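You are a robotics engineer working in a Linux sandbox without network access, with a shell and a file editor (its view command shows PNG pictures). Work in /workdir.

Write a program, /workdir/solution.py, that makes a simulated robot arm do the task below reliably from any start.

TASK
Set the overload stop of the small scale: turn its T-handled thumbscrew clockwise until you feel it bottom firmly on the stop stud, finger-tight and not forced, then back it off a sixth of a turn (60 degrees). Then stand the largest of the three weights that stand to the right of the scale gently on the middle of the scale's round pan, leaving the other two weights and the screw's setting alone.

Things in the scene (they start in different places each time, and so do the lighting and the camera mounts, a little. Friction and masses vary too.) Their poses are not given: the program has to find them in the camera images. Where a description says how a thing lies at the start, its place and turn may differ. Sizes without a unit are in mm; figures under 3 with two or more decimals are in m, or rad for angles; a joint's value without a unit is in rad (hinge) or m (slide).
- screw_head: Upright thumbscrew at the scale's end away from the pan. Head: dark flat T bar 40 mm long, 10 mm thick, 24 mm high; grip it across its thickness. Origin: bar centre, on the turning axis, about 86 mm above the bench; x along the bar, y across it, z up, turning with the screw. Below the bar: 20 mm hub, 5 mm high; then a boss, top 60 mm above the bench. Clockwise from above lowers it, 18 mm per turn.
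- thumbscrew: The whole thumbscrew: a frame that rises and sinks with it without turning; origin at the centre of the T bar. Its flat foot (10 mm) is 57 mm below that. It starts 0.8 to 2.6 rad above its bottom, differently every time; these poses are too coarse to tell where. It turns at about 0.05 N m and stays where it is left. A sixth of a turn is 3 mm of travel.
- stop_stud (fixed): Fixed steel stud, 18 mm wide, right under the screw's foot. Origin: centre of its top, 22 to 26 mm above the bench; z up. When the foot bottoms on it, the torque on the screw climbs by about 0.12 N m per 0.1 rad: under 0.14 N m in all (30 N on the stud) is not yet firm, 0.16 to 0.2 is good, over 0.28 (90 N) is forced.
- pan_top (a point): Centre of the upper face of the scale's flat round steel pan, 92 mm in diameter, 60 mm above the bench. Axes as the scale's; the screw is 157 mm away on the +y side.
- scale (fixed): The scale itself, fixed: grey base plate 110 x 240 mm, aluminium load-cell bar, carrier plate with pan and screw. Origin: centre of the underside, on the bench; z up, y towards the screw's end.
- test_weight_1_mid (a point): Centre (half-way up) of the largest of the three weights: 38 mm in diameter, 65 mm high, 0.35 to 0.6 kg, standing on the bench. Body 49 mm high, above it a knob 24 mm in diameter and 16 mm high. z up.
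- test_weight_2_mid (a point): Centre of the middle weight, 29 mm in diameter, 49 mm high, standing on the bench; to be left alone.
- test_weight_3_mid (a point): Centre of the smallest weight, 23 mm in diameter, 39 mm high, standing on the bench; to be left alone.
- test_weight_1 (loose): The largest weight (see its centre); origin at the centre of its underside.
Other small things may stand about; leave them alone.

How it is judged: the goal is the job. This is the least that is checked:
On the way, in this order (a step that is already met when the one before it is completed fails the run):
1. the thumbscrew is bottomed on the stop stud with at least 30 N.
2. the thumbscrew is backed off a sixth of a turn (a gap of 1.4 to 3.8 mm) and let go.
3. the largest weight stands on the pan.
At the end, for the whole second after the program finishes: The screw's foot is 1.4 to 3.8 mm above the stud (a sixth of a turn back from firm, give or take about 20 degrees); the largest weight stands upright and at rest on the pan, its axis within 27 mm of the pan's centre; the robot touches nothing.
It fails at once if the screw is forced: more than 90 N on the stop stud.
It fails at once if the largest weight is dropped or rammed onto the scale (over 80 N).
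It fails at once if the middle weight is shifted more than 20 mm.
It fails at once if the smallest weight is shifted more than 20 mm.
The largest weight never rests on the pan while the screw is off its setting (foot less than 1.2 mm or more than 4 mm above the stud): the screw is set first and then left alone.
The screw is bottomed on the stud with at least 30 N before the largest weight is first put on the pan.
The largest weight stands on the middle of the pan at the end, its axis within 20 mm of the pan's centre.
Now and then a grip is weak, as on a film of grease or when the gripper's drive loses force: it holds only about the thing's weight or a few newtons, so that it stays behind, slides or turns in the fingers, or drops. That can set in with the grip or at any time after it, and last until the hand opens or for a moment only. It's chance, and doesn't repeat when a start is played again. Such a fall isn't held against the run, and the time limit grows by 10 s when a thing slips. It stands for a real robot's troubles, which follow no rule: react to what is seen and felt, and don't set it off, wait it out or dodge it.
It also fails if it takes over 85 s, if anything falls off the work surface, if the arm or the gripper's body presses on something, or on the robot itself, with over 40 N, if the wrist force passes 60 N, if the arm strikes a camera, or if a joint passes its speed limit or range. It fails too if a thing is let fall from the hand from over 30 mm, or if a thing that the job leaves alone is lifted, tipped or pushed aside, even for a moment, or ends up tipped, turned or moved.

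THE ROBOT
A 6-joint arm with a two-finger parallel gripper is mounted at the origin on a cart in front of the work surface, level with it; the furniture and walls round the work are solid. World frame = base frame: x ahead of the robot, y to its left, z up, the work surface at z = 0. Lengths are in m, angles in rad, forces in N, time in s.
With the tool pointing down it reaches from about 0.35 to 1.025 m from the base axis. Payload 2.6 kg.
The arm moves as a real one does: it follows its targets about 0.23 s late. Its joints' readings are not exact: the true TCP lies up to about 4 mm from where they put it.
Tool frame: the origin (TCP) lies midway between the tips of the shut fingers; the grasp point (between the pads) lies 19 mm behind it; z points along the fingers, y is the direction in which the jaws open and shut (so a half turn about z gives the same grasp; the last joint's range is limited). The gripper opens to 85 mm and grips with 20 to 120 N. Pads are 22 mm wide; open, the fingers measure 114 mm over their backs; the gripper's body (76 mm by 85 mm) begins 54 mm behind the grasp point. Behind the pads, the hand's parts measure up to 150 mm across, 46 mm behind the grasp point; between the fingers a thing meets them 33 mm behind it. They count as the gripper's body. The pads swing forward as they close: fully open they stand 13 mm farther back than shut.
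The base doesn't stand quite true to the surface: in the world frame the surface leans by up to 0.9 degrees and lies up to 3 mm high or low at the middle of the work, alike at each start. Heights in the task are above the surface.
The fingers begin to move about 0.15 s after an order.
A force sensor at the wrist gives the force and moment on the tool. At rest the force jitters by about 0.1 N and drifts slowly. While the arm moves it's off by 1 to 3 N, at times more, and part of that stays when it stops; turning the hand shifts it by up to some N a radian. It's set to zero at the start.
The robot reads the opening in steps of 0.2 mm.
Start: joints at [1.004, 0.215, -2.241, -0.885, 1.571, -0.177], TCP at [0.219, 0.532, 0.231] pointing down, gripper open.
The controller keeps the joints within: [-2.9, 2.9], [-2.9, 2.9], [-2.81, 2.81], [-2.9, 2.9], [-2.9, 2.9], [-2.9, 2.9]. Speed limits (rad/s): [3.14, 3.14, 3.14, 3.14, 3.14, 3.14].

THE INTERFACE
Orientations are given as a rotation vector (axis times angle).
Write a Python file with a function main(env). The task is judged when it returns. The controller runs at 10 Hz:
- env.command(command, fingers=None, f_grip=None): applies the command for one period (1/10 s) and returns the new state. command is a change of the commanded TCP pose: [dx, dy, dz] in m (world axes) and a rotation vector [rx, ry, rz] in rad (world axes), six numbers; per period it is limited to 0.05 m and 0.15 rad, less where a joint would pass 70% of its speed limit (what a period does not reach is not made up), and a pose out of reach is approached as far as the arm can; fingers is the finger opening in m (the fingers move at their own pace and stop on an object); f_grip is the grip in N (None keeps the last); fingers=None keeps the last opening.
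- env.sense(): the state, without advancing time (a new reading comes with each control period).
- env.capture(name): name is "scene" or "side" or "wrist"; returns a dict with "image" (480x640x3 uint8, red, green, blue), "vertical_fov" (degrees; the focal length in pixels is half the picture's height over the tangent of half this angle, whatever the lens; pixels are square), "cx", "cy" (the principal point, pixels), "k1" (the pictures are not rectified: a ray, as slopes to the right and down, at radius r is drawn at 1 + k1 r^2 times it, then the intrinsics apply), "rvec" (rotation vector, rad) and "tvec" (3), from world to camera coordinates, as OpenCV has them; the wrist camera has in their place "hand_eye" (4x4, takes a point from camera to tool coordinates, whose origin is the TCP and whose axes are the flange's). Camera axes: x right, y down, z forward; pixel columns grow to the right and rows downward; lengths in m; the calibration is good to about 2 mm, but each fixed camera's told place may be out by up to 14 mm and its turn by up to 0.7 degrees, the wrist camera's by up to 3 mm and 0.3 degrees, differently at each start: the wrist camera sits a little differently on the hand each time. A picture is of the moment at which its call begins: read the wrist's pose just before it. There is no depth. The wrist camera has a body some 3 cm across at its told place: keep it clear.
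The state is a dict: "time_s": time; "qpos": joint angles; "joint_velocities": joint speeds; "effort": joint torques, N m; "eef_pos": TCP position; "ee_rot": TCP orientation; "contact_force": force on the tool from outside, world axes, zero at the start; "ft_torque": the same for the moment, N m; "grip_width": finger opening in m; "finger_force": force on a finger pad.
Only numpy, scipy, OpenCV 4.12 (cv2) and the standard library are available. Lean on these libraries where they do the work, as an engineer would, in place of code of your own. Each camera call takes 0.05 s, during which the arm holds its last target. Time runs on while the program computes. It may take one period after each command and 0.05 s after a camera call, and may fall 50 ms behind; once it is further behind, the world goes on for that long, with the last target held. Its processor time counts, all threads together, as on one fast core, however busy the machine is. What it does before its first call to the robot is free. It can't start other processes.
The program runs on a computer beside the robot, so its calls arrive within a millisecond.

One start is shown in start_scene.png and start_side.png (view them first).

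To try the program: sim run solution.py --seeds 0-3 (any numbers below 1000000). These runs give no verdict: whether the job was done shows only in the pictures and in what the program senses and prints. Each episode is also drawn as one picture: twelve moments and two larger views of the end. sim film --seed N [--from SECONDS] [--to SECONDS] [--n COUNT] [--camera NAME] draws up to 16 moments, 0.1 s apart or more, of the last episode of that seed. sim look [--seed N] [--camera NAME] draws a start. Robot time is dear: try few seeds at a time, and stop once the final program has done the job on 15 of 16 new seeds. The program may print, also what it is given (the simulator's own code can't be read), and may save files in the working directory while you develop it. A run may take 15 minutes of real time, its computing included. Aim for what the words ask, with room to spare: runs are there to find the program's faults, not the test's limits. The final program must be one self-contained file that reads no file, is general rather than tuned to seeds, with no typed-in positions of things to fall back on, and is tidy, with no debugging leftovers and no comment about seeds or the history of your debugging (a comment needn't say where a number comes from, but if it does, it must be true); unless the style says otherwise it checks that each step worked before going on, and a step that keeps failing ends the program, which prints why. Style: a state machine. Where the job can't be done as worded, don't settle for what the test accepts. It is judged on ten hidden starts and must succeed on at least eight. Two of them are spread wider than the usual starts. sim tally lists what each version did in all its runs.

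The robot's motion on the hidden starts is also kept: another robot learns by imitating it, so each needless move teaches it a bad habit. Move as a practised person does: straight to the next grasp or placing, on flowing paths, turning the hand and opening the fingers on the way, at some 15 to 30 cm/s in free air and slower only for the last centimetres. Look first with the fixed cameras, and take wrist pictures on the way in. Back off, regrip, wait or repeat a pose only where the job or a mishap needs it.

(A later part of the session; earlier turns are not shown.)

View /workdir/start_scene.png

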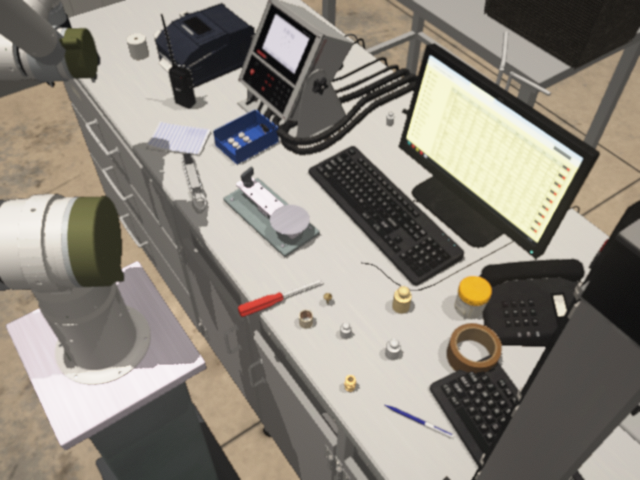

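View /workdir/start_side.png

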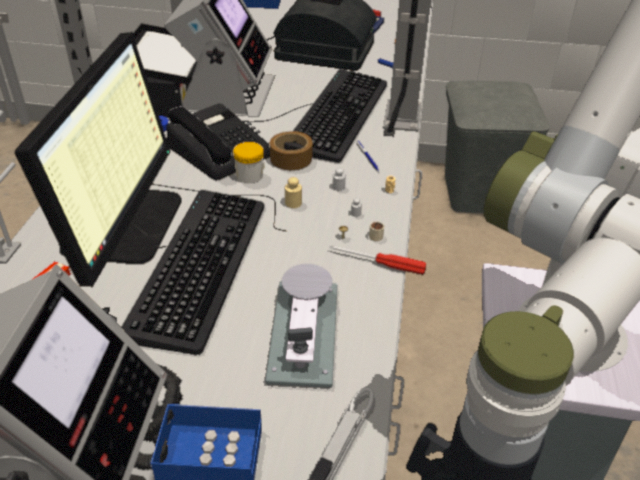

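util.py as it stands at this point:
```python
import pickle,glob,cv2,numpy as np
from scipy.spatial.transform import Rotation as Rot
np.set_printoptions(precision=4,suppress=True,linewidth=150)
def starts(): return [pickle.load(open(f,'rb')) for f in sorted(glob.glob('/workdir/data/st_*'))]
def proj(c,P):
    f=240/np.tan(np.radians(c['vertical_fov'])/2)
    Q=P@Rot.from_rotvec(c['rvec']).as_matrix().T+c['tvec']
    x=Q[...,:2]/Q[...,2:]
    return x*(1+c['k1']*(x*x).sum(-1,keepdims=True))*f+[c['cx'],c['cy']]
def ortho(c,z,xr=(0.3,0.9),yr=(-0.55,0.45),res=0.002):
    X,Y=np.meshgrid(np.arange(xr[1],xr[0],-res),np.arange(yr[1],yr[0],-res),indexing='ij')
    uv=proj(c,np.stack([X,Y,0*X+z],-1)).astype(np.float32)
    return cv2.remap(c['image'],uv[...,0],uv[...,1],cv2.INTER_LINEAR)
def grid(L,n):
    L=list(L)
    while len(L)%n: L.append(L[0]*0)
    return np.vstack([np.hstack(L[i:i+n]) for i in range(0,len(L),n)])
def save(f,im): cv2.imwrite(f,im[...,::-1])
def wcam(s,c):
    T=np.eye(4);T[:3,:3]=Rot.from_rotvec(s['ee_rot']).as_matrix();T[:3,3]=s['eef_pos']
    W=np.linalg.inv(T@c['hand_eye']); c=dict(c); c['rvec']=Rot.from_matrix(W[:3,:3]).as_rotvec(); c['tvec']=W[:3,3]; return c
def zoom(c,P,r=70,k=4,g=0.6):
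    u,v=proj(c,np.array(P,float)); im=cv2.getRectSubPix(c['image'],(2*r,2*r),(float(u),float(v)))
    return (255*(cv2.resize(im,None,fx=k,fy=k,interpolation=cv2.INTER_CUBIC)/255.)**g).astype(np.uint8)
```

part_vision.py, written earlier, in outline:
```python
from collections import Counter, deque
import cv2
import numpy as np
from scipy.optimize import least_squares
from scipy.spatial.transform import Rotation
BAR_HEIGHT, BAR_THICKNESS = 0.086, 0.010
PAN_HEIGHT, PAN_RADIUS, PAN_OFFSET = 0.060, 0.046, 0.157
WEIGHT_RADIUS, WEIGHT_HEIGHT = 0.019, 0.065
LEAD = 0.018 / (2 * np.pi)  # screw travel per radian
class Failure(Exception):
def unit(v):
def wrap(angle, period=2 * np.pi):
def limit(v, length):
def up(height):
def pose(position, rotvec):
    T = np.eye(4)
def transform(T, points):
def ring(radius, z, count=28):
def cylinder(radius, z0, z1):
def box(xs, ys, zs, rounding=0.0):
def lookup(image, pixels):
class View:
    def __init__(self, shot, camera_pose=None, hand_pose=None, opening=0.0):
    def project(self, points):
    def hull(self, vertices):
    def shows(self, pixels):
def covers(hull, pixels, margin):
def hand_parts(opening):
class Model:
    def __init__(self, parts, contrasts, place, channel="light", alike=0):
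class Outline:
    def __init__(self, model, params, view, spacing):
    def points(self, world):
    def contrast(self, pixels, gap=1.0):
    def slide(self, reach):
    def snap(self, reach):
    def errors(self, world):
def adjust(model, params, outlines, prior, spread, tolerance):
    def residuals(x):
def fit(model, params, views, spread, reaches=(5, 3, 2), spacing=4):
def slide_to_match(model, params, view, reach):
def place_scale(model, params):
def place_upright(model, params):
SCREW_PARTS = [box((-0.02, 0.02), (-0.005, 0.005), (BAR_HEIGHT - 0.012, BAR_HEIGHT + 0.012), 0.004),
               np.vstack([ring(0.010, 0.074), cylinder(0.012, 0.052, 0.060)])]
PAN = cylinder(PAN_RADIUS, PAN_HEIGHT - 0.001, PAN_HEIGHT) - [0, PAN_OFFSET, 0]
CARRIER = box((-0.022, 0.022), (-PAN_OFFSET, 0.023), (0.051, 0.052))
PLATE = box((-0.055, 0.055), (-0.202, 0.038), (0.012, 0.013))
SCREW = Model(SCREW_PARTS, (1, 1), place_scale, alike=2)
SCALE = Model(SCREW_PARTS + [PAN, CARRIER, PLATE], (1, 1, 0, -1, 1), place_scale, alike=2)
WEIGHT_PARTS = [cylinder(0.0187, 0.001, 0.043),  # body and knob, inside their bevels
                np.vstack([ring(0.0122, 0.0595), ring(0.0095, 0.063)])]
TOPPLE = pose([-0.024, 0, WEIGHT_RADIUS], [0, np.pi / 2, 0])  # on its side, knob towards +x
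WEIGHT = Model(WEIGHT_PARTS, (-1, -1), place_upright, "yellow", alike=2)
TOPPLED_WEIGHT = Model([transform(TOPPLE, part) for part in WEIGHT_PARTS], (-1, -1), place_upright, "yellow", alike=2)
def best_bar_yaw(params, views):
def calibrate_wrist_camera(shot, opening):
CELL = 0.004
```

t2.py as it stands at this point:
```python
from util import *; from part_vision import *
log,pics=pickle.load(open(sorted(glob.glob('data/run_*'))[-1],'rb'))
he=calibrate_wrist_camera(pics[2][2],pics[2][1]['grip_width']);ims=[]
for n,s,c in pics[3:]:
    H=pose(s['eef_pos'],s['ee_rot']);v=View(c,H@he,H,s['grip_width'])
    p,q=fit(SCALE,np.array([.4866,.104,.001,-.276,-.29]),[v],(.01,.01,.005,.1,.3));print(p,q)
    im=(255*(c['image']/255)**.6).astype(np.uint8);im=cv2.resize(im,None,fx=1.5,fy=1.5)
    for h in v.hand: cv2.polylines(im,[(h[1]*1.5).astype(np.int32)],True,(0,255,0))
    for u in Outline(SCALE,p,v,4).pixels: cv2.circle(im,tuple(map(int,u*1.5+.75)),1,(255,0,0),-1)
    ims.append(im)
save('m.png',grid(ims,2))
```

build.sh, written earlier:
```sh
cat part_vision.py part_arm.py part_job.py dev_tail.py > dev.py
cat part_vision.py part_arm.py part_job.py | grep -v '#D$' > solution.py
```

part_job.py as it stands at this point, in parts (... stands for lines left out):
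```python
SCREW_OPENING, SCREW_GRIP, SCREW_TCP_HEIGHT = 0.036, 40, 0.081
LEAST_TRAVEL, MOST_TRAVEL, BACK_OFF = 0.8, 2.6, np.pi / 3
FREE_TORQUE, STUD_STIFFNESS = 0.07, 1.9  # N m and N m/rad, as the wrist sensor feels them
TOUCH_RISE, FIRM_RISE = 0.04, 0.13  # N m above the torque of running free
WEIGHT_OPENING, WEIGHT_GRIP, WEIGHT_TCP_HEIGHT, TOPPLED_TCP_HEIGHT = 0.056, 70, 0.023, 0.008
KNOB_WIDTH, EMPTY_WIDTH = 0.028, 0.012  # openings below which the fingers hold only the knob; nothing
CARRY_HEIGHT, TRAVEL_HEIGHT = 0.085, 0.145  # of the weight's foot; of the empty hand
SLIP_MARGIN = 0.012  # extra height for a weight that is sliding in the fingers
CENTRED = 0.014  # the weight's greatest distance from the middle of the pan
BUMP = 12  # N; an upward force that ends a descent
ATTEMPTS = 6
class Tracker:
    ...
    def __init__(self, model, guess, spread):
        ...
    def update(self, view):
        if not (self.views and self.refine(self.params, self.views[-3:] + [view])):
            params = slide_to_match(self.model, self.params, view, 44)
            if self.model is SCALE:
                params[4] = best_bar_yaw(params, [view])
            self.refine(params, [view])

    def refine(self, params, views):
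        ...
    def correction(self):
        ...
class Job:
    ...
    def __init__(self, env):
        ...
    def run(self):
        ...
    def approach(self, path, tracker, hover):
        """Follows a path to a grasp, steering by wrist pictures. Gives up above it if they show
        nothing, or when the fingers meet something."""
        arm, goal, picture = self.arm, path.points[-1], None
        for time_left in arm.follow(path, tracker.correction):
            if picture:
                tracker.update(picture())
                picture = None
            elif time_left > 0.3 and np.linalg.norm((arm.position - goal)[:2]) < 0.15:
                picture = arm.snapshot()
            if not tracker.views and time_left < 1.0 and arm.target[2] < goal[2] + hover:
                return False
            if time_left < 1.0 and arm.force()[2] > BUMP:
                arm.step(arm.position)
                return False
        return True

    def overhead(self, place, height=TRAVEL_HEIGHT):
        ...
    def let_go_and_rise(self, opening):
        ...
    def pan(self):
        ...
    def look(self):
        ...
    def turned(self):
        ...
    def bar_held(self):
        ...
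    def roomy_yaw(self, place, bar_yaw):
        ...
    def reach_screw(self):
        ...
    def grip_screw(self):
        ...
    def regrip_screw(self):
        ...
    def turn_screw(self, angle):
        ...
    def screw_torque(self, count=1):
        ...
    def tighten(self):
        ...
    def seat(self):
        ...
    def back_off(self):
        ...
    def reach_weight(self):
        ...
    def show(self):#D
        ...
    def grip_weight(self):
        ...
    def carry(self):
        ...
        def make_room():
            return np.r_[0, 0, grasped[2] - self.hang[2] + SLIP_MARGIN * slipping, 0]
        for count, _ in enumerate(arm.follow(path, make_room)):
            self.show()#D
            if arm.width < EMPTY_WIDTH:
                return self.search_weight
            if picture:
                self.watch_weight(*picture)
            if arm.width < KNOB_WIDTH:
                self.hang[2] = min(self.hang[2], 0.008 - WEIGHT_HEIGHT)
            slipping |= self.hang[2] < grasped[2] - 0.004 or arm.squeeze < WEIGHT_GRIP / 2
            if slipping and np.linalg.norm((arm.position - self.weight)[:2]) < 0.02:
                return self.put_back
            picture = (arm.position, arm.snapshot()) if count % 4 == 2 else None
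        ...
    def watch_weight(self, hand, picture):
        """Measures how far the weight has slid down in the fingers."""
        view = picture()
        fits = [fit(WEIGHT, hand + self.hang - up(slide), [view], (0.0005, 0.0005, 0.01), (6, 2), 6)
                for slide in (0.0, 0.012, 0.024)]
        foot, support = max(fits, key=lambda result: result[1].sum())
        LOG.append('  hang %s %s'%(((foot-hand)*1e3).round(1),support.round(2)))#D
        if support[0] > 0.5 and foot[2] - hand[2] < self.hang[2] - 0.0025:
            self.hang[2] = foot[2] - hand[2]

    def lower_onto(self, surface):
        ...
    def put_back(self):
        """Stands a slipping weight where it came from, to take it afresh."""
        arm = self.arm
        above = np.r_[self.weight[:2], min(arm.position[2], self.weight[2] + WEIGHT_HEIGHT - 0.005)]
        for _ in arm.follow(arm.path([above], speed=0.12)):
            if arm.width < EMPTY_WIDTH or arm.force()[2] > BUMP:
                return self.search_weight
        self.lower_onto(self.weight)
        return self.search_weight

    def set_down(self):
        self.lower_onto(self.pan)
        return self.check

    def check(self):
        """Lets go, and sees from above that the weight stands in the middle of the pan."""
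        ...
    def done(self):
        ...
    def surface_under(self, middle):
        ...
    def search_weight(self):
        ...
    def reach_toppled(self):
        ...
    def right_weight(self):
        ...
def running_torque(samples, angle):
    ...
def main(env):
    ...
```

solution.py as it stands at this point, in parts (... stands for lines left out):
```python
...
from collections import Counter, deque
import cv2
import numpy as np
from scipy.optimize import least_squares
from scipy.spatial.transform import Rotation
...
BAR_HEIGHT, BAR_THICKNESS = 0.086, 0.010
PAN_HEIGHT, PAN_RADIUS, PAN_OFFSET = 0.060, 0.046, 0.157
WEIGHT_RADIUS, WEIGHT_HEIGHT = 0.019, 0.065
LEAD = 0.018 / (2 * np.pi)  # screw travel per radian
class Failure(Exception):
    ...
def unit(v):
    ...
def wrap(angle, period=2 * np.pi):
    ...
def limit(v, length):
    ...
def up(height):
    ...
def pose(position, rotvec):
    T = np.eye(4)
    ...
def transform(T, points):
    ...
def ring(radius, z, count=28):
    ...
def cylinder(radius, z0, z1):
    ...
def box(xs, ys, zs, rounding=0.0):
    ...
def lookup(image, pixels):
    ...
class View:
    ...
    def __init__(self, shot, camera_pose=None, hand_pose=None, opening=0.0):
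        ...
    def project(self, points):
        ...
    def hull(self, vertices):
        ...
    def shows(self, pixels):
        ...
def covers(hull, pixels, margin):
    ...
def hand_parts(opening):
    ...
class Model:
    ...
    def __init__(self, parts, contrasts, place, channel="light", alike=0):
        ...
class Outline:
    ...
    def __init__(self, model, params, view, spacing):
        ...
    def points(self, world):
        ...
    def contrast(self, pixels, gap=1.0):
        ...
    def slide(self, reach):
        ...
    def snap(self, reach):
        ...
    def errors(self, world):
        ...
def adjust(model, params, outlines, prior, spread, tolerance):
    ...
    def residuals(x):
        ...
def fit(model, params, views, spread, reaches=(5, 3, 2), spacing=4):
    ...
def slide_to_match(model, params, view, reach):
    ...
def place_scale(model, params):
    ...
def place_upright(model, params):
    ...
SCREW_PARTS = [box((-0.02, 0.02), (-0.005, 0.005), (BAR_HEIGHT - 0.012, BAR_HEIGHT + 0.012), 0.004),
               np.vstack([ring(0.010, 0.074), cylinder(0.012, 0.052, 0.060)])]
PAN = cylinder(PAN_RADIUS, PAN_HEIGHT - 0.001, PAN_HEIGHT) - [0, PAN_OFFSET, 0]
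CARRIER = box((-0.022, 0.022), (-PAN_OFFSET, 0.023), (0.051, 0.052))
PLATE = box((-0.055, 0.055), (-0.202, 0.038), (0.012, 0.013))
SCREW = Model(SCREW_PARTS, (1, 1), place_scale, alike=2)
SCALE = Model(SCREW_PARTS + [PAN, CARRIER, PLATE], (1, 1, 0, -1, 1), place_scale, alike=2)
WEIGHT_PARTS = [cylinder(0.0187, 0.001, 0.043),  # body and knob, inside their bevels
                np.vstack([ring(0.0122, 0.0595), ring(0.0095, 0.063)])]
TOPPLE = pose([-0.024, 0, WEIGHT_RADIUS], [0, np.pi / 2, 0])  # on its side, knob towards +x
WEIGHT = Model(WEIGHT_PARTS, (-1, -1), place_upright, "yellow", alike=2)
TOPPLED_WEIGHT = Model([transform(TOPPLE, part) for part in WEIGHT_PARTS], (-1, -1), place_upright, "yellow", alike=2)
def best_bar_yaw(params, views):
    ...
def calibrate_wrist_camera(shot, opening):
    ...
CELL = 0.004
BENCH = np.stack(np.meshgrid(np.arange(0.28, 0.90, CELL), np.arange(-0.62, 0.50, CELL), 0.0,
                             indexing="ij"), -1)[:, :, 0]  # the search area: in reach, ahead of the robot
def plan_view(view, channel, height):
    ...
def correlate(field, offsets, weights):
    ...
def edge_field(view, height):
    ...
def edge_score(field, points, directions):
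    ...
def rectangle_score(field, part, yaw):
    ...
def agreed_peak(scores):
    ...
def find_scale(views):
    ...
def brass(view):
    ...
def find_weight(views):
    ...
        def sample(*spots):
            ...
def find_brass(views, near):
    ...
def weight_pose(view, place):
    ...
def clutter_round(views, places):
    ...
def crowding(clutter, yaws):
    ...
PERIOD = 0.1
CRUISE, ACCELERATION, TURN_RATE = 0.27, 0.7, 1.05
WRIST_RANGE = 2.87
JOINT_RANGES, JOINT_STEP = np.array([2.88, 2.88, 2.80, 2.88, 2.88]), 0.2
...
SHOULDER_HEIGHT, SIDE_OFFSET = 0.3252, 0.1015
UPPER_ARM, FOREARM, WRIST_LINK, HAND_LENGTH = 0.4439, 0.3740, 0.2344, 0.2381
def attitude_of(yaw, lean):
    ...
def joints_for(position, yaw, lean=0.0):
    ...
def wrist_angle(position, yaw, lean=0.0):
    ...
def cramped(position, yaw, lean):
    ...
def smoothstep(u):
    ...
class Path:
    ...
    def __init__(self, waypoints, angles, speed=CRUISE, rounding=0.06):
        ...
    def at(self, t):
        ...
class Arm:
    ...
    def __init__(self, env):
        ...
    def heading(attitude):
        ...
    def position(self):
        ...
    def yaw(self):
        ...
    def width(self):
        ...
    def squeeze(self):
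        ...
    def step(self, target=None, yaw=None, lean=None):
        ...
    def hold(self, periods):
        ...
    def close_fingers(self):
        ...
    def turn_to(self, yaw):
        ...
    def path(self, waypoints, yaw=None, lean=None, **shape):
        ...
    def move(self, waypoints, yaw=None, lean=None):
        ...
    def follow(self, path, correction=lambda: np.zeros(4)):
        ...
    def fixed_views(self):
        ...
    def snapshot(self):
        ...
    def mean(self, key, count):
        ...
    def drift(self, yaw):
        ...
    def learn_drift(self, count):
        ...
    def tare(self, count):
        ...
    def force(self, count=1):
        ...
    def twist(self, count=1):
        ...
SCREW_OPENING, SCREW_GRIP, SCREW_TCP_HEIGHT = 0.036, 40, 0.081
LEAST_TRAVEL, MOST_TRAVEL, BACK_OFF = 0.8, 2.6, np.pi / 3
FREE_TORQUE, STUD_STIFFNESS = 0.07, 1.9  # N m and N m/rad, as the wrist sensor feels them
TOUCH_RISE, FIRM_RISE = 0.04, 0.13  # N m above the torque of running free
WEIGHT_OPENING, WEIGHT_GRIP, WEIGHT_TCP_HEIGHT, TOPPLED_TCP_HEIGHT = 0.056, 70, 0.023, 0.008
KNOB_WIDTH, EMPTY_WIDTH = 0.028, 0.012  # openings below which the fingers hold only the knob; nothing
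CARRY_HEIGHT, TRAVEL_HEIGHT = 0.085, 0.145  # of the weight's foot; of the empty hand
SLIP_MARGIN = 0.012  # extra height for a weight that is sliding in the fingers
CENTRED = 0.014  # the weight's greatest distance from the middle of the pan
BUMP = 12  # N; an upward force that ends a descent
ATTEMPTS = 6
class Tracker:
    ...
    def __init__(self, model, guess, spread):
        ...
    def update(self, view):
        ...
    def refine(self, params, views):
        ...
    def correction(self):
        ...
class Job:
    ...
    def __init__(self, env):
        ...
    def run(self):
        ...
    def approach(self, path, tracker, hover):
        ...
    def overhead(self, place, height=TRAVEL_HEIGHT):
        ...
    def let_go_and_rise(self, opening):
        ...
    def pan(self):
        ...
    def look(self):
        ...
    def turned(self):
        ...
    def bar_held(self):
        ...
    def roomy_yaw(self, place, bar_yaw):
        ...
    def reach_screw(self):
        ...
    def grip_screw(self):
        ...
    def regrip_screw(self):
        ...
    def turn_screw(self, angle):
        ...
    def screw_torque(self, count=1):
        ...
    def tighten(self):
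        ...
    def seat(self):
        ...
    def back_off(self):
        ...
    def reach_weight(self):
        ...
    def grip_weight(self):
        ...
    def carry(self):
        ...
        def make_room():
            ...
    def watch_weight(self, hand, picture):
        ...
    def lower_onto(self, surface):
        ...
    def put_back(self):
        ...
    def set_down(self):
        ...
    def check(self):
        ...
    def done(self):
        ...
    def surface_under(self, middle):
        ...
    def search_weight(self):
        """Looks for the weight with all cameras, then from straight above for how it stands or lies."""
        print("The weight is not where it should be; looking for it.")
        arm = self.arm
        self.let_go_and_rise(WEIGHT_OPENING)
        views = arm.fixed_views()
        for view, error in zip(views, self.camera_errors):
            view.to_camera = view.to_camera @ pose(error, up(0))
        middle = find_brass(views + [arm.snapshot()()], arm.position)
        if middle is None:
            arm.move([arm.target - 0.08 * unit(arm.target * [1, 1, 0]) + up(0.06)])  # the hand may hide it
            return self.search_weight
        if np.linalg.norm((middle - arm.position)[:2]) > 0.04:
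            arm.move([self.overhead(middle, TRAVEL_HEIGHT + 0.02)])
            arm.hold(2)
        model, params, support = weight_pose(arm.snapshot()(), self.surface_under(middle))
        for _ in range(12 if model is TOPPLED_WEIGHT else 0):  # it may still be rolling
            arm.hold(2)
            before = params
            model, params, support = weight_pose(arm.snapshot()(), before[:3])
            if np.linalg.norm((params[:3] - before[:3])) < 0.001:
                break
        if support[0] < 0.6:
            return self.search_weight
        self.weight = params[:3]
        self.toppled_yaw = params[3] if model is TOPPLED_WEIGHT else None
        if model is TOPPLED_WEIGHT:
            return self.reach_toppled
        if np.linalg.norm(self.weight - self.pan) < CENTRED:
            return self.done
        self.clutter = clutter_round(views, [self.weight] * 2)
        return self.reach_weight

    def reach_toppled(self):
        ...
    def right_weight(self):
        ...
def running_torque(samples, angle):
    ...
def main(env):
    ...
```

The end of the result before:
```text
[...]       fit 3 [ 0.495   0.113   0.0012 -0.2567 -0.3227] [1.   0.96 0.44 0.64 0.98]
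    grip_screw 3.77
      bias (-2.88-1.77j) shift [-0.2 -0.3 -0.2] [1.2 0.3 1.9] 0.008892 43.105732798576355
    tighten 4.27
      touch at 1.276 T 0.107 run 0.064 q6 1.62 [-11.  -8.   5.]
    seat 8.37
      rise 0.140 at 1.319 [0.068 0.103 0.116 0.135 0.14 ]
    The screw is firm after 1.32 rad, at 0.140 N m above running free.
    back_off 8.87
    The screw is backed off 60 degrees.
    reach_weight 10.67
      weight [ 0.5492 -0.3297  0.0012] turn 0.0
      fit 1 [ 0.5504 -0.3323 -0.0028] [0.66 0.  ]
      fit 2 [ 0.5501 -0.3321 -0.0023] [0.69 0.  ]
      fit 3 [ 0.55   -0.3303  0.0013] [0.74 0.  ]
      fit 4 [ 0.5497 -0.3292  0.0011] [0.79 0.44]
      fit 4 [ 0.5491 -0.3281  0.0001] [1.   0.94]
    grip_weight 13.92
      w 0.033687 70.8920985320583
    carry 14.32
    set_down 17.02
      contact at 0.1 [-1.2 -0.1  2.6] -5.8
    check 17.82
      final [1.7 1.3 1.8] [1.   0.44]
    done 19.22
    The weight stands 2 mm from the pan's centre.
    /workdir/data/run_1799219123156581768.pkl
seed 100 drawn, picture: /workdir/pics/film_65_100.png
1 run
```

```bash
cd /workdir; cat > t2.py <<'E'
from util import *; from part_vision import *
log,pics=pickle.load(open(sorted(glob.glob('data/run_*pkl'))[-1],'rb'))
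he=calibrate_wrist_camera(pics[2][2],pics[2][1]['grip_width']);ims=[];print((he@np.linalg.inv(pics[2][2]['hand_eye'])))
for k,(n,s,c) in enumerate(pics[3:13]):
    H=pose(s['eef_pos'],s['ee_rot']);v=View(c,H@he,H,s['grip_width'])
    M,p,sp=(SCALE,np.array([.495,.113,.001,-.257,-.32]),(.01,.01,.005,.1,.3)) if k<5 else (WEIGHT,np.array([.549,-.329,0]),(.01,.01,.002))
    p,q=fit(M,p,[v],sp);print(p,q)
    im=(255*(c['image']/255)**.6).astype(np.uint8);im=cv2.resize(im,None,fx=3,fy=3)
    for u in Outline(M,p,v,4).pixels: cv2.circle(im,tuple(map(int,u*3+1.5)),1,(255,0,0),-1)
    ims.append(cv2.getRectSubPix(im,(380,460),tuple(v.project(p[:3]+up(.07 if k<5 else .03))*3)))
save('m.png',grid(ims,5))
E
python3 t2.py
```

View /workdir/m.png

```text
[[ 0.9999  0.0114 -0.      0.0031]
 [-0.0114  0.9999 -0.      0.0009]
 [-0.      0.      1.      0.0007]
 [ 0.      0.      0.      1.    ]]
[ 0.497   0.1141  0.0021 -0.2641 -0.3365] [0.7188 0.5625 0.5556 0.9592 0.8902]
[ 0.4968  0.1123  0.0016 -0.2633 -0.2188] [0.6087 0.625  0.4694 0.9813 0.8155]
[ 0.4957  0.1123  0.0018 -0.2581 -0.3552] [0.55   0.8947 0.4412 0.9364 0.9535]
[ 0.495   0.113   0.0008 -0.2559 -0.3108] [0.8947 1.     0.4324 0.916  0.9758]
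[ 0.4947  0.1134  0.0011 -0.2564 -0.3174] [1.     0.963  0.5323 0.8571 0.9724]
[ 0.5504 -0.3324 -0.003 ] [0.7234 0.    ]
[ 0.5492 -0.3304 -0.0031] [0.6667 0.    ]
[ 0.5484 -0.3288 -0.0022] [0.8936 0.    ]
[ 0.5486 -0.3276 -0.0026] [1.     0.4375]
[ 0.5487 -0.3274 -0.0011] [1.     0.9375]
```

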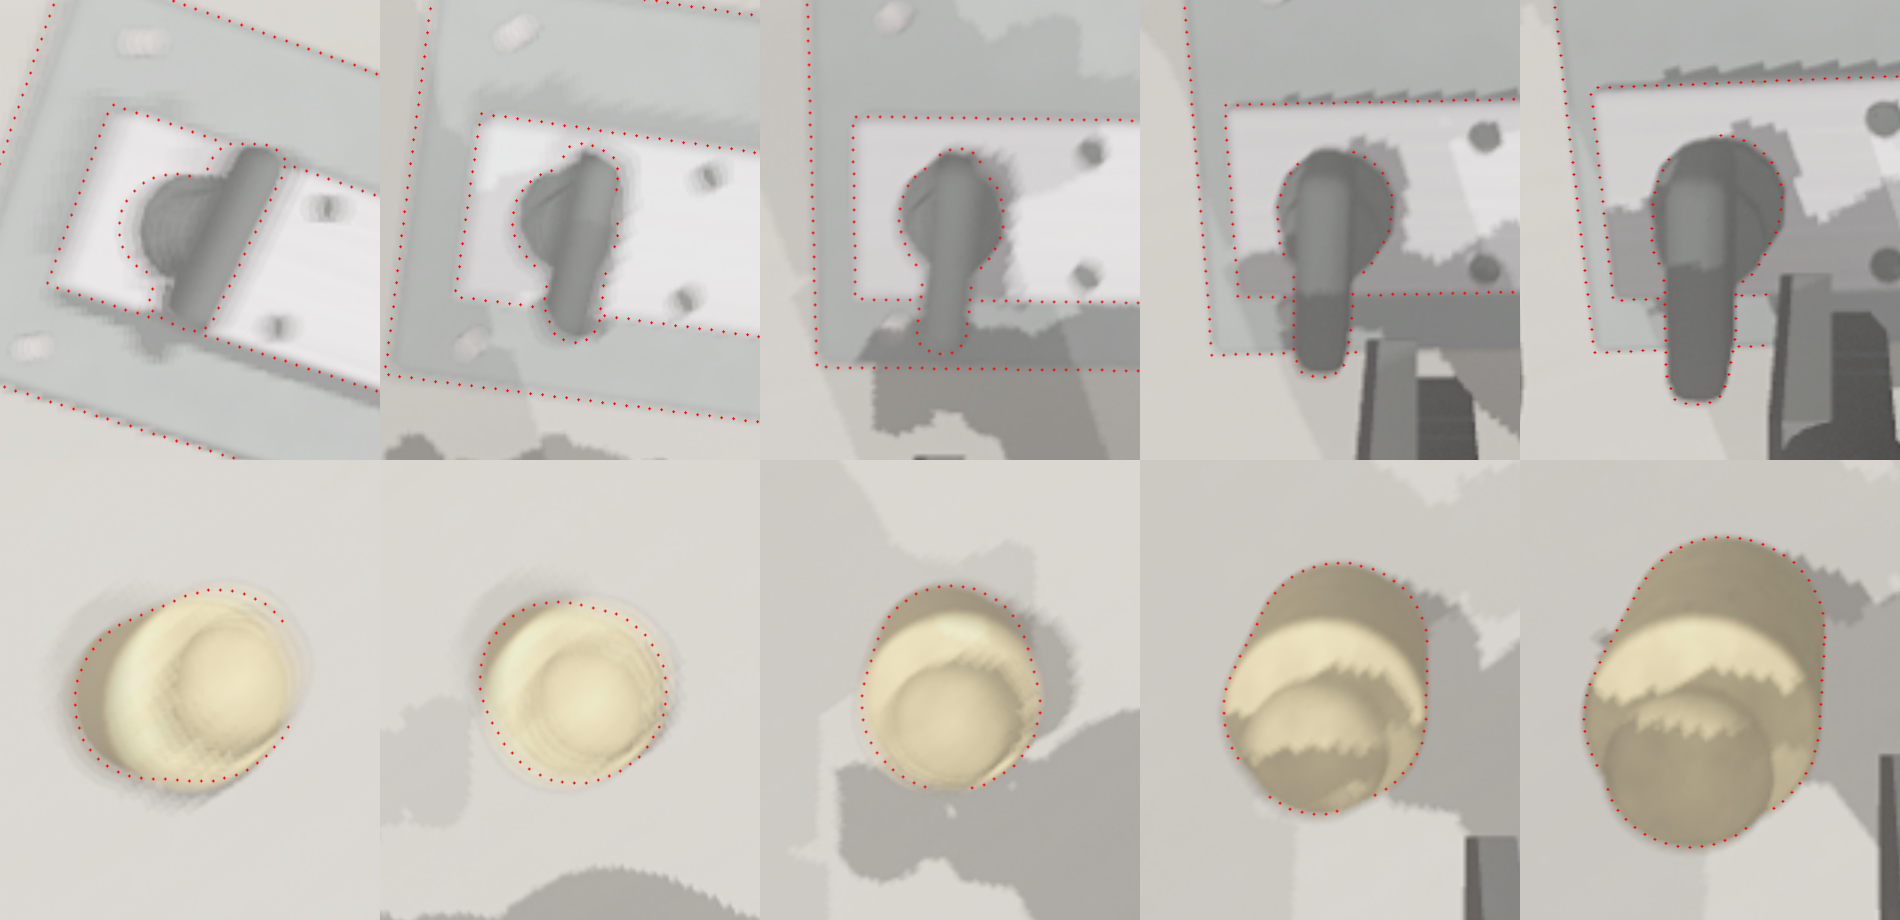

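```bash
cd /workdir; python3 - <<'E'
def rep(a,b):
    global s
    assert a in s,a
    s=s.replace(a,b)
def between(a,b,new):
    global s
    i=s.index(a);j=s.index(b,i);s=s[:i]+new+s[j:]
s=open('part_job.py').read()
rep("self.views[-3:]","self.views[-2:]")
rep("""goal[2] + hover:
                return False
""","""goal[2] + hover:
                arm.hold(4)  # in dim light the pictures on the move may be too blurred
                tracker.update(arm.snapshot()())
                if not tracker.views:
                    return False
""")
between("        above = np.r_[self.weight[:2], min(","    def set_down",'''        stop = np.r_[self.weight[:2], min(arm.target[2], arm.position[2] + 0.015)]
        for _ in range(4):
            arm.step(stop)
        if arm.width > EMPTY_WIDTH:
            self.watch_weight(arm.position, arm.snapshot())
            if arm.position[2] + self.hang[2] > self.weight[2] + 0.003:
                self.lower_onto(self.weight)
        return self.search_weight

''')
rep('"""Stands a slipping weight where it came from, to take it afresh."""','"""Stops the lift and, unless the weight has stayed behind, stands it where it came from."""')
rep("""            if arm.width < KNOB_WIDTH:
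                self.hang[2] = min(self.hang[2], 0.008 - WEIGHT_HEIGHT)
            slipping |= self.hang[2] < grasped[2] - 0.004 or arm.squeeze < WEIGHT_GRIP / 2
""","""            slipping |= (self.hang[2] < grasped[2] - 0.004 or arm.width < KNOB_WIDTH
                         or arm.squeeze < WEIGHT_GRIP / 2)
""")
rep("""        view = picture()
        fits""","""        if self.arm.width < KNOB_WIDTH:
            self.hang[2] = min(self.hang[2], 0.013 - WEIGHT_HEIGHT)
        view = picture()
        fits""")
rep("if count % 4 == 2 else None","if count % (2 if slipping else 4) == 1 + 2 * (not slipping) else None")
rep("            picture = (arm.position, arm.snapshot()) if count % (2 if slipping else 4) == 1 + 2 * (not slipping) else None","            due = count % 4 == 3 or (slipping and not picture)\n            picture = (arm.position, arm.snapshot()) if due else None")
open('part_job.py','w').write(s)
E
sh build.sh; cat dev.py fault.py > devf.py
r(){ echo "=== $1"; echo "$1" > fault.json; sim run devf.py --seeds $2 | grep -vE "fit |drawn|bias"; grep hang $(ls data/*.txt | tail -1) | head -4; }
r '{"grip":70,"at":1,"len":5,"w":0.040}' 100
r '{"grip":40,"at":58,"len":2,"w":0.014}' 101
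```

```text
=== {"grip":70,"at":1,"len":5,"w":0.040}
seed 100: ran (25.81 s, 0.31 s of it while the program computed)
  peaks (forces smoothed over 0.04 s; joint_speed as a share of its limit): {'wrist_N': 19.08, 'joint_speed': 0.34}
  printed:
    look 0.0
    reach_screw 0.0
    grip_screw 3.74
    tighten 4.24
      touch at 1.276 T 0.108 run 0.062 q6 1.62 [-11.  -7.   5.]
    seat 8.34
      rise 0.140 at 1.318 [0.068 0.102 0.115 0.133 0.14 ]
    The screw is firm after 1.32 rad, at 0.140 N m above running free.
    back_off 8.84
    The screw is backed off 60 degrees.
    reach_weight 10.64
      weight [ 0.5492 -0.3297  0.0012] turn 0.0
    grip_weight 13.89
      w 0.033687 71.07936046086252
    carry 14.29
    put_back 14.49
      contact at 4.2 [-0.4  1.3  4.3] 0.6
    search_weight 15.24
    The weight is not where it should be; looking for it.
      brass [ 0.552 -0.324  0.024] 0.935997209613124
      pose True [ 0.5497 -0.3273  0.0013] [1. 0.]
    reach_weight 16.94
      weight [ 0.5497 -0.3273  0.0013] turn 50.0
    grip_weight 19.26
      w 0.034713 71.45116998668527
    carry 19.66
    set_down 22.31
      contact at 0.0 [-1.7  0.2  1.7] -5.1
    check 23.06
      final [1.7 0.4 2.6] [1.   0.44]
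    done 24.46
    The weight stands 2 mm from the pan's centre.
    /workdir/data/run_1799219222193778885.pkl
1 run
  hang [ -0.    0.2 -37. ] [1.   0.94]
  hang [  0.2  -0.2 -22.9] [1. 1.]
  hang [  0.2  -0.1 -22.8] [1. 1.]
  hang [  0.1  -0.2 -23. ] [1. 1.]
=== {"grip":40,"at":58,"len":2,"w":0.014}
seed 101: ran (19.87 s, 0.27 s of it while the program computed)
  peaks (forces smoothed over 0.04 s; joint_speed as a share of its limit): {'wrist_N': 27.82, 'joint_speed': 0.34}
  printed:
    look 0.0
    reach_screw 0.0
    grip_screw 3.77
    tighten 4.27
      touch at 1.090 T 0.326 run 0.248 q6 1.23 [-7. -7.  6.]
    seat 7.57
      rise 0.167 at 1.116 [0.116 0.16  0.167 0.166 0.166]
    The screw is firm after 1.12 rad, at 0.167 N m above running free.
    back_off 8.07
    The screw is backed off 60 degrees.
    reach_weight 9.87
      weight [ 0.5003 -0.3659  0.0021] turn 0.0
    grip_weight 13.32
      w 0.034542 71.32734086950222
    carry 13.72
    set_down 16.52
      contact at 0.7 [-2.1  1.7  1.3] -3.6
    check 17.12
      final [0.6 1.2 0.4] [1.   0.44]
    done 18.52
    The weight stands 1 mm from the pan's centre.
    /workdir/data/run_1799219246755190854.pkl
1 run
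  hang [ -0.1  -0.  -25. ] [1. 1.]
  hang [  0.1  -0.1 -24.6] [1.   0.94]
  hang [ -0.2   0.  -25.2] [1. 1.]
  hang [ -0.2  -0.  -25.1] [1. 1.]
```

```bash
cd /workdir; python3 - <<'E'
def rep(a,b):
    global s
    assert a in s,a
    s=s.replace(a,b)
s=open('part_job.py').read()
rep("""        self.weight = params[:3]
""","""        if np.linalg.norm(params[:3] - self.weight) > 0.01:
            self.clutter = clutter_round(views, [params[:3]] * 2)
        self.weight = params[:3]
""")
rep("""        if np.linalg.norm(self.weight - self.pan) < CENTRED:
            return self.done
        self.clutter = clutter_round(views, [self.weight] * 2)
        return self.reach_weight
""","""        return self.done if np.linalg.norm(self.weight - self.pan) < CENTRED else self.reach_weight
""")
open('part_job.py','w').write(s)
E
sh build.sh; cat dev.py fault.py > devf.py
echo '{"grip":40,"at":46,"len":2,"w":0.014}' > fault.json; sim run devf.py --seeds 101 | grep -vE "fit |drawn|bias"; sim run solution.py --seeds 200-207 | grep -v drawn
```

```text
seed 101: ran (21.67 s, 0.27 s of it while the program computed)
  peaks (forces smoothed over 0.04 s; joint_speed as a share of its limit): {'wrist_N': 17.5, 'joint_speed': 0.34}
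  printed:
    look 0.0
    reach_screw 0.0
    grip_screw 3.77
    tighten 4.27
      touch at 1.090 T 0.326 run 0.248 q6 1.23 [-7. -7.  6.]
    seat 7.57
      rise 0.167 at 1.116 [0.116 0.16  0.167 0.166 0.166]
    The screw is firm after 1.12 rad, at 0.167 N m above running free.
    back_off 8.07
    regrip_screw 8.87
    Taking a new grip on the screw.
    grip_screw 9.57
    back_off 10.07
    The screw is backed off 60 degrees.
    reach_weight 11.67
      weight [ 0.5003 -0.3659  0.0021] turn 0.0
    grip_weight 15.12
      w 0.034542 71.3140107133404
    carry 15.52
    set_down 18.32
      contact at 0.7 [-1.8  0.6  1.8] -4.1
    check 18.92
      final [0.6 1.2 0.4] [1.   0.44]
    done 20.32
    The weight stands 1 mm from the pan's centre.
    /workdir/data/run_1799219279361352321.pkl
1 run
seed 200: ran (23.09 s, 0.29 s of it while the program computed)
  peaks (forces smoothed over 0.04 s; joint_speed as a share of its limit): {'wrist_N': 15.35, 'joint_speed': 0.34}
  printed:
    The screw is firm after 1.91 rad, at 0.128 N m above running free.
    The screw is backed off 59 degrees.
    The weight stands 3 mm from the pan's centre.
seed 201: ran (23.2 s, 0.25 s of it while the program computed)
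  peaks (forces smoothed over 0.04 s; joint_speed as a share of its limit): {'wrist_N': 15.06, 'joint_speed': 0.35}
  printed:
    The screw is firm after 2.03 rad, at 0.132 N m above running free.
    The screw is backed off 60 degrees.
    The weight stands 2 mm from the pan's centre.
seed 202: ran (21.82 s, 0.28 s of it while the program computed)
  peaks (forces smoothed over 0.04 s; joint_speed as a share of its limit): {'wrist_N': 25.76, 'joint_speed': 0.34}
  printed:
    The screw is firm after 1.80 rad, at 0.169 N m above running free.
    The screw is backed off 59 degrees.
    The weight stands 2 mm from the pan's centre.
seed 203: ran (20.1 s, 0.3 s of it while the program computed)
  peaks (forces smoothed over 0.04 s; joint_speed as a share of its limit): {'wrist_N': 14.77, 'joint_speed': 0.34}
  printed:
    The screw is firm after 1.54 rad, at 0.132 N m above running free.
    The screw is backed off 60 degrees.
    The weight stands 3 mm from the pan's centre.
seed 204: ran (23.1 s, 0.25 s of it while the program computed)
  peaks (forces smoothed over 0.04 s; joint_speed as a share of its limit): {'wrist_N': 31.26, 'joint_speed': 0.5}
  printed:
    The screw is firm after 2.11 rad, at 0.148 N m above running free.
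    The screw is backed off 59 degrees.
    The weight stands 2 mm from the pan's centre.
seed 205: ran (22.47 s, 0.27 s of it while the program computed)
  peaks (forces smoothed over 0.04 s; joint_speed as a share of its limit): {'wrist_N': 18.57, 'joint_speed': 0.34}
  printed:
    The screw is firm after 1.85 rad, at 0.136 N m above running free.
    The screw is backed off 60 degrees.
    The weight stands 2 mm from the pan's centre.
seed 206: ran (20.02 s, 0.27 s of it while the program computed)
  peaks (forces smoothed over 0.04 s; joint_speed as a share of its limit): {'wrist_N': 16.25, 'joint_speed': 0.37}
  printed:
    The screw is firm after 1.28 rad, at 0.138 N m above running free.
    The screw is backed off 60 degrees.
    The weight stands 1 mm from the pan's centre.
seed 207: ran (20.18 s, 0.28 s of it while the program computed)
  peaks (forces smoothed over 0.04 s; joint_speed as a share of its limit): {'wrist_N': 25.51, 'joint_speed': 0.34}
  printed:
    The screw is firm after 1.29 rad, at 0.154 N m above running free.
    The screw is backed off 60 degrees.
    The weight stands 3 mm from the pan's centre.
8 run
```

```bash
cd /workdir; sim run solution.py --seeds 208-215 | grep -v drawn; sim tally | tail -1; python3 -c "
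import cv2,glob,numpy as np
L=[cv2.resize(cv2.imread(sorted(glob.glob(f'pics/film_*_{s}.png'))[-1])[675:],(640,240),interpolation=cv2.INTER_AREA) for s in range(200,216)]
L+=[L[0]*0]*2
cv2.imwrite('m.png',np.vstack([np.hstack(L[i:i+3]) for i in range(0,18,3)]))"; awk 'length>120' solution.py; grep -n "DBG\|LOG\|#D\|pickle\|open(" solution.py
```

View /workdir/m.png

```text
seed 208: ran (25.57 s, 0.27 s of it while the program computed)
  peaks (forces smoothed over 0.04 s; joint_speed as a share of its limit): {'wrist_N': 19.97, 'joint_speed': 0.34}
  printed:
    The screw is firm after 1.41 rad, at 0.124 N m above running free.
    The screw is backed off 60 degrees.
    The weight is not where it should be; looking for it.
    The weight stands 2 mm from the pan's centre.
seed 209: ran (20.82 s, 0.28 s of it while the program computed)
  peaks (forces smoothed over 0.04 s; joint_speed as a share of its limit): {'wrist_N': 16.06, 'joint_speed': 0.34}
  printed:
    The screw is firm after 1.58 rad, at 0.137 N m above running free.
    The screw is backed off 60 degrees.
    The weight stands 2 mm from the pan's centre.
seed 210: ran (28.62 s, 0.27 s of it while the program computed)
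  peaks (forces smoothed over 0.04 s; joint_speed as a share of its limit): {'wrist_N': 15.41, 'joint_speed': 0.34}
  printed:
    The screw is firm after 1.76 rad, at 0.127 N m above running free.
    The screw is backed off 59 degrees.
    The weight is not where it should be; looking for it.
    The weight stands 2 mm from the pan's centre.
seed 211: ran (21.04 s, 0.24 s of it while the program computed)
  peaks (forces smoothed over 0.04 s; joint_speed as a share of its limit): {'wrist_N': 22.39, 'joint_speed': 0.34}
  printed:
    The screw is firm after 1.38 rad, at 0.153 N m above running free.
    The screw is backed off 60 degrees.
    The weight stands 1 mm from the pan's centre.
seed 212: ran (20.27 s, 0.28 s of it while the program computed)
  peaks (forces smoothed over 0.04 s; joint_speed as a share of its limit): {'wrist_N': 21.98, 'joint_speed': 0.34}
  printed:
    The screw is firm after 1.26 rad, at 0.138 N m above running free.
    The screw is backed off 60 degrees.
    The weight stands 1 mm from the pan's centre.
seed 213: ran (20.85 s, 0.25 s of it while the program computed)
  peaks (forces smoothed over 0.04 s; joint_speed as a share of its limit): {'wrist_N': 23.67, 'joint_speed': 0.39}
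  printed:
    The screw is firm after 1.42 rad, at 0.144 N m above running free.
    The screw is backed off 60 degrees.
    The weight stands 1 mm from the pan's centre.
seed 214: ran (18.57 s, 0.27 s of it while the program computed)
  peaks (forces smoothed over 0.04 s; joint_speed as a share of its limit): {'wrist_N': 25.95, 'joint_speed': 0.34}
  printed:
    The screw is firm after 1.18 rad, at 0.138 N m above running free.
    The screw is backed off 59 degrees.
    The weight stands 2 mm from the pan's centre.
seed 215: ran (21.6 s, 0.25 s of it while the program computed)
  peaks (forces smoothed over 0.04 s; joint_speed as a share of its limit): {'wrist_N': 28.9, 'joint_speed': 0.34}
  printed:
    The screw is firm after 1.67 rad, at 0.153 N m above running free.
    The screw is backed off 60 degrees.
    The weight stands 1 mm from the pan's centre.
8 run
version 18, solution.py as it stands: 16 runs, on seeds 200-215; peak wrist force 31 N, highest fall 0 mm, largest shift of a thing to be left alone 0 mm
```

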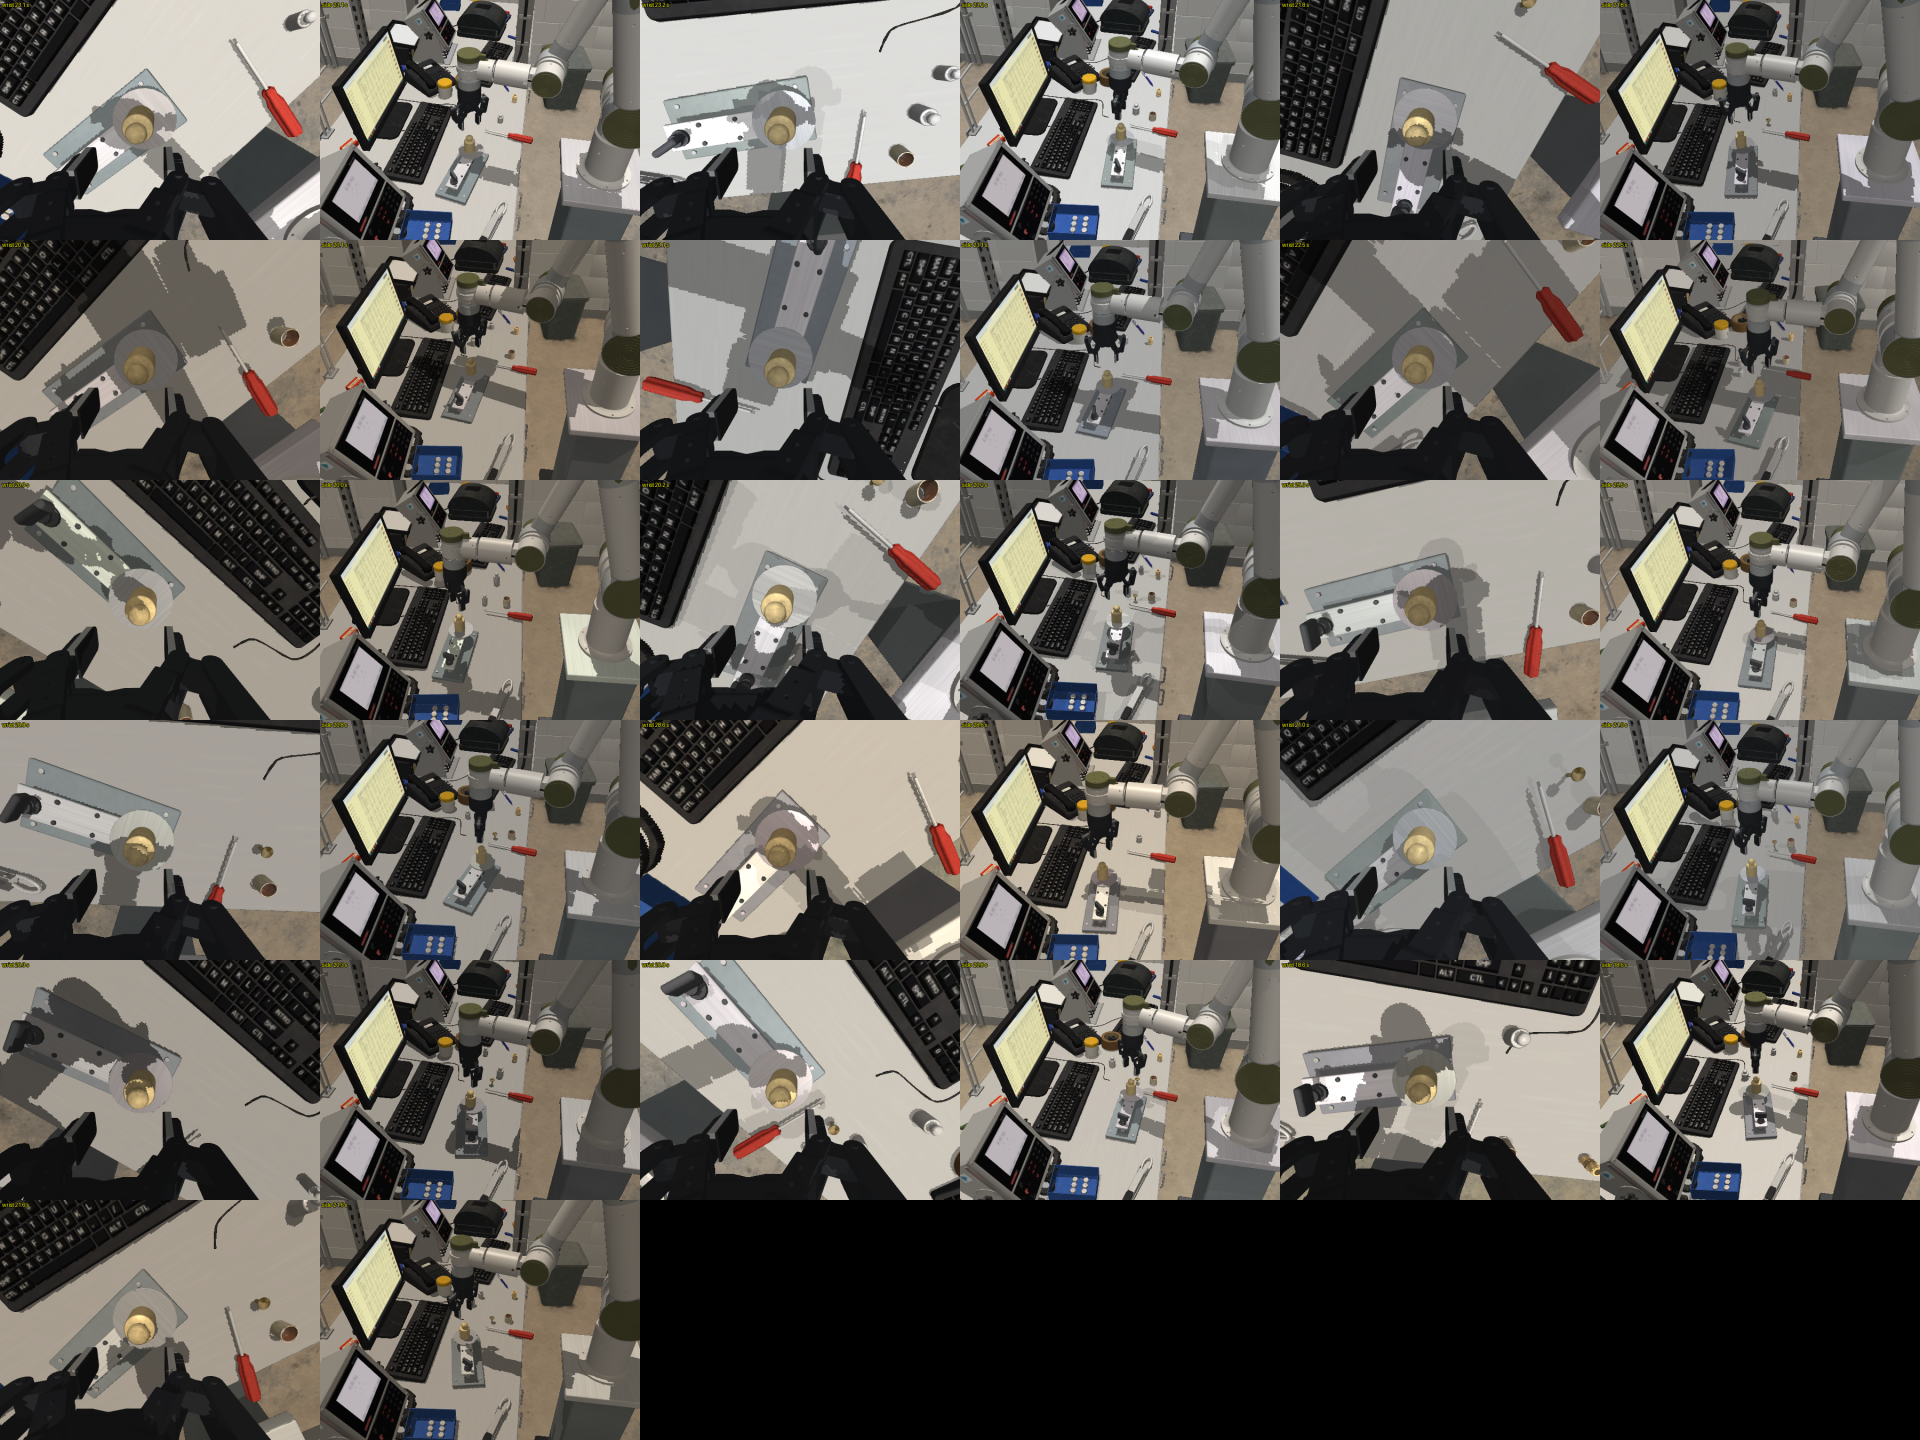

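```bash
cd /workdir; a=$(sim film --seed 208 --from 13.6 --to 16.6 --n 12 --camera wrist | awk '{print $2}'); b=$(sim film --seed 210 --from 15.2 --to 19 --n 12 --camera wrist| awk '{print $2}'); python3 -c "
import cv2,numpy as np
cv2.imwrite('m.png',np.vstack([cv2.imread('$a'),cv2.imread('$b')]))"
```

View /workdir/m.png

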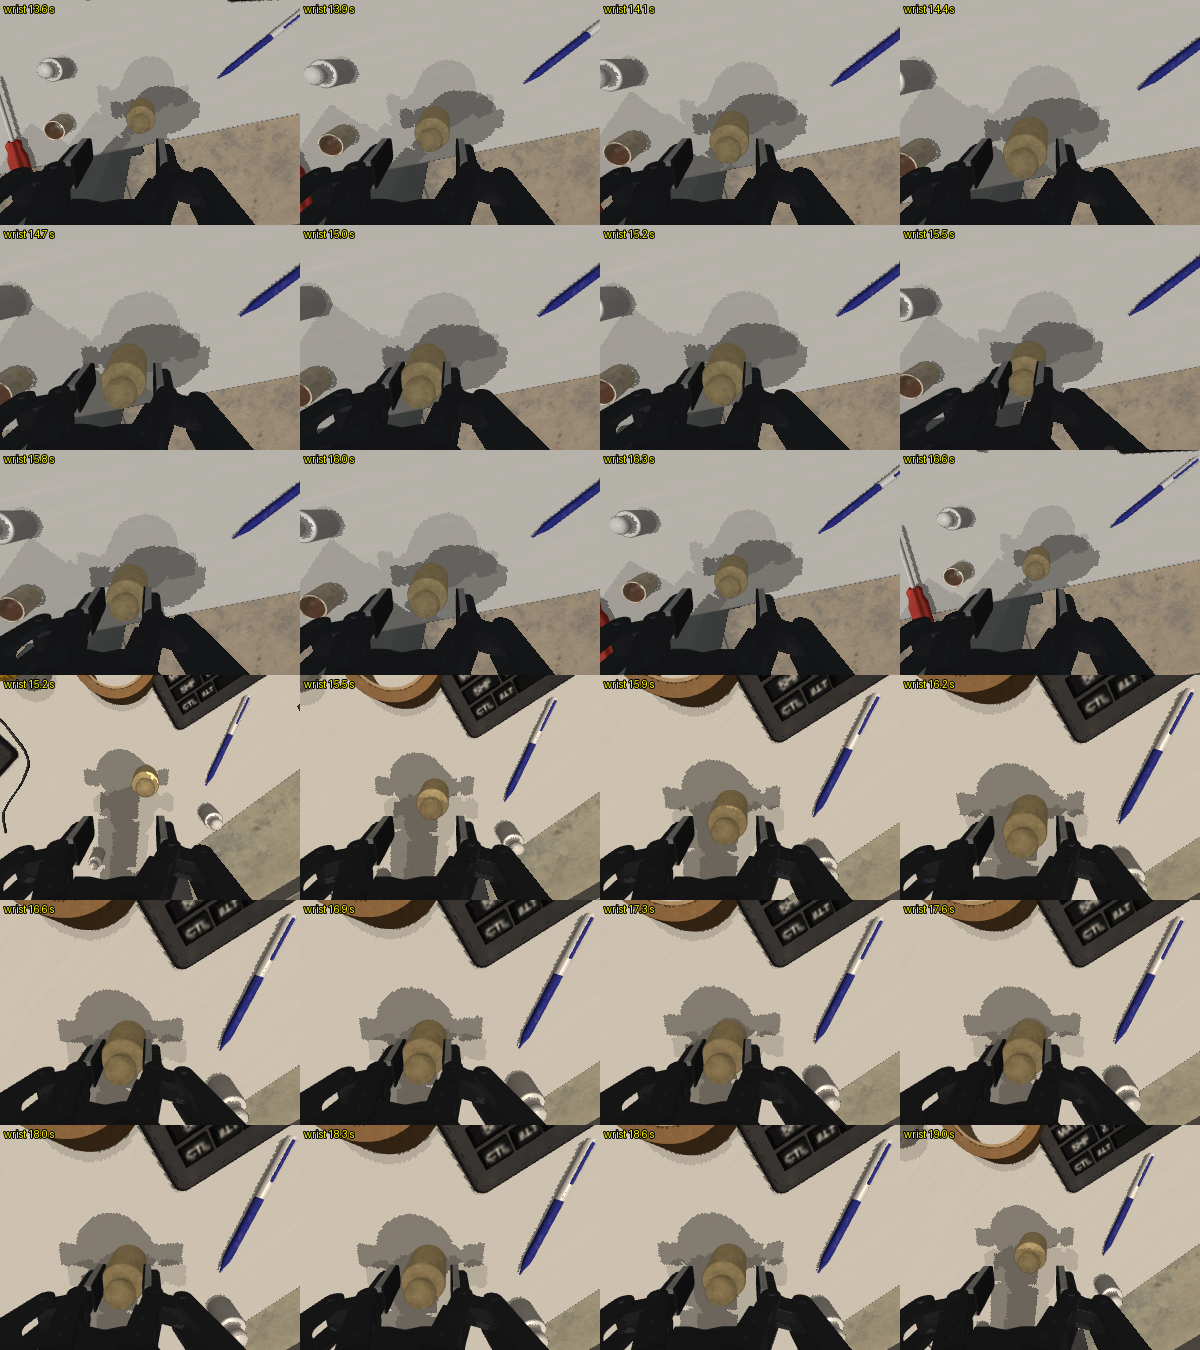

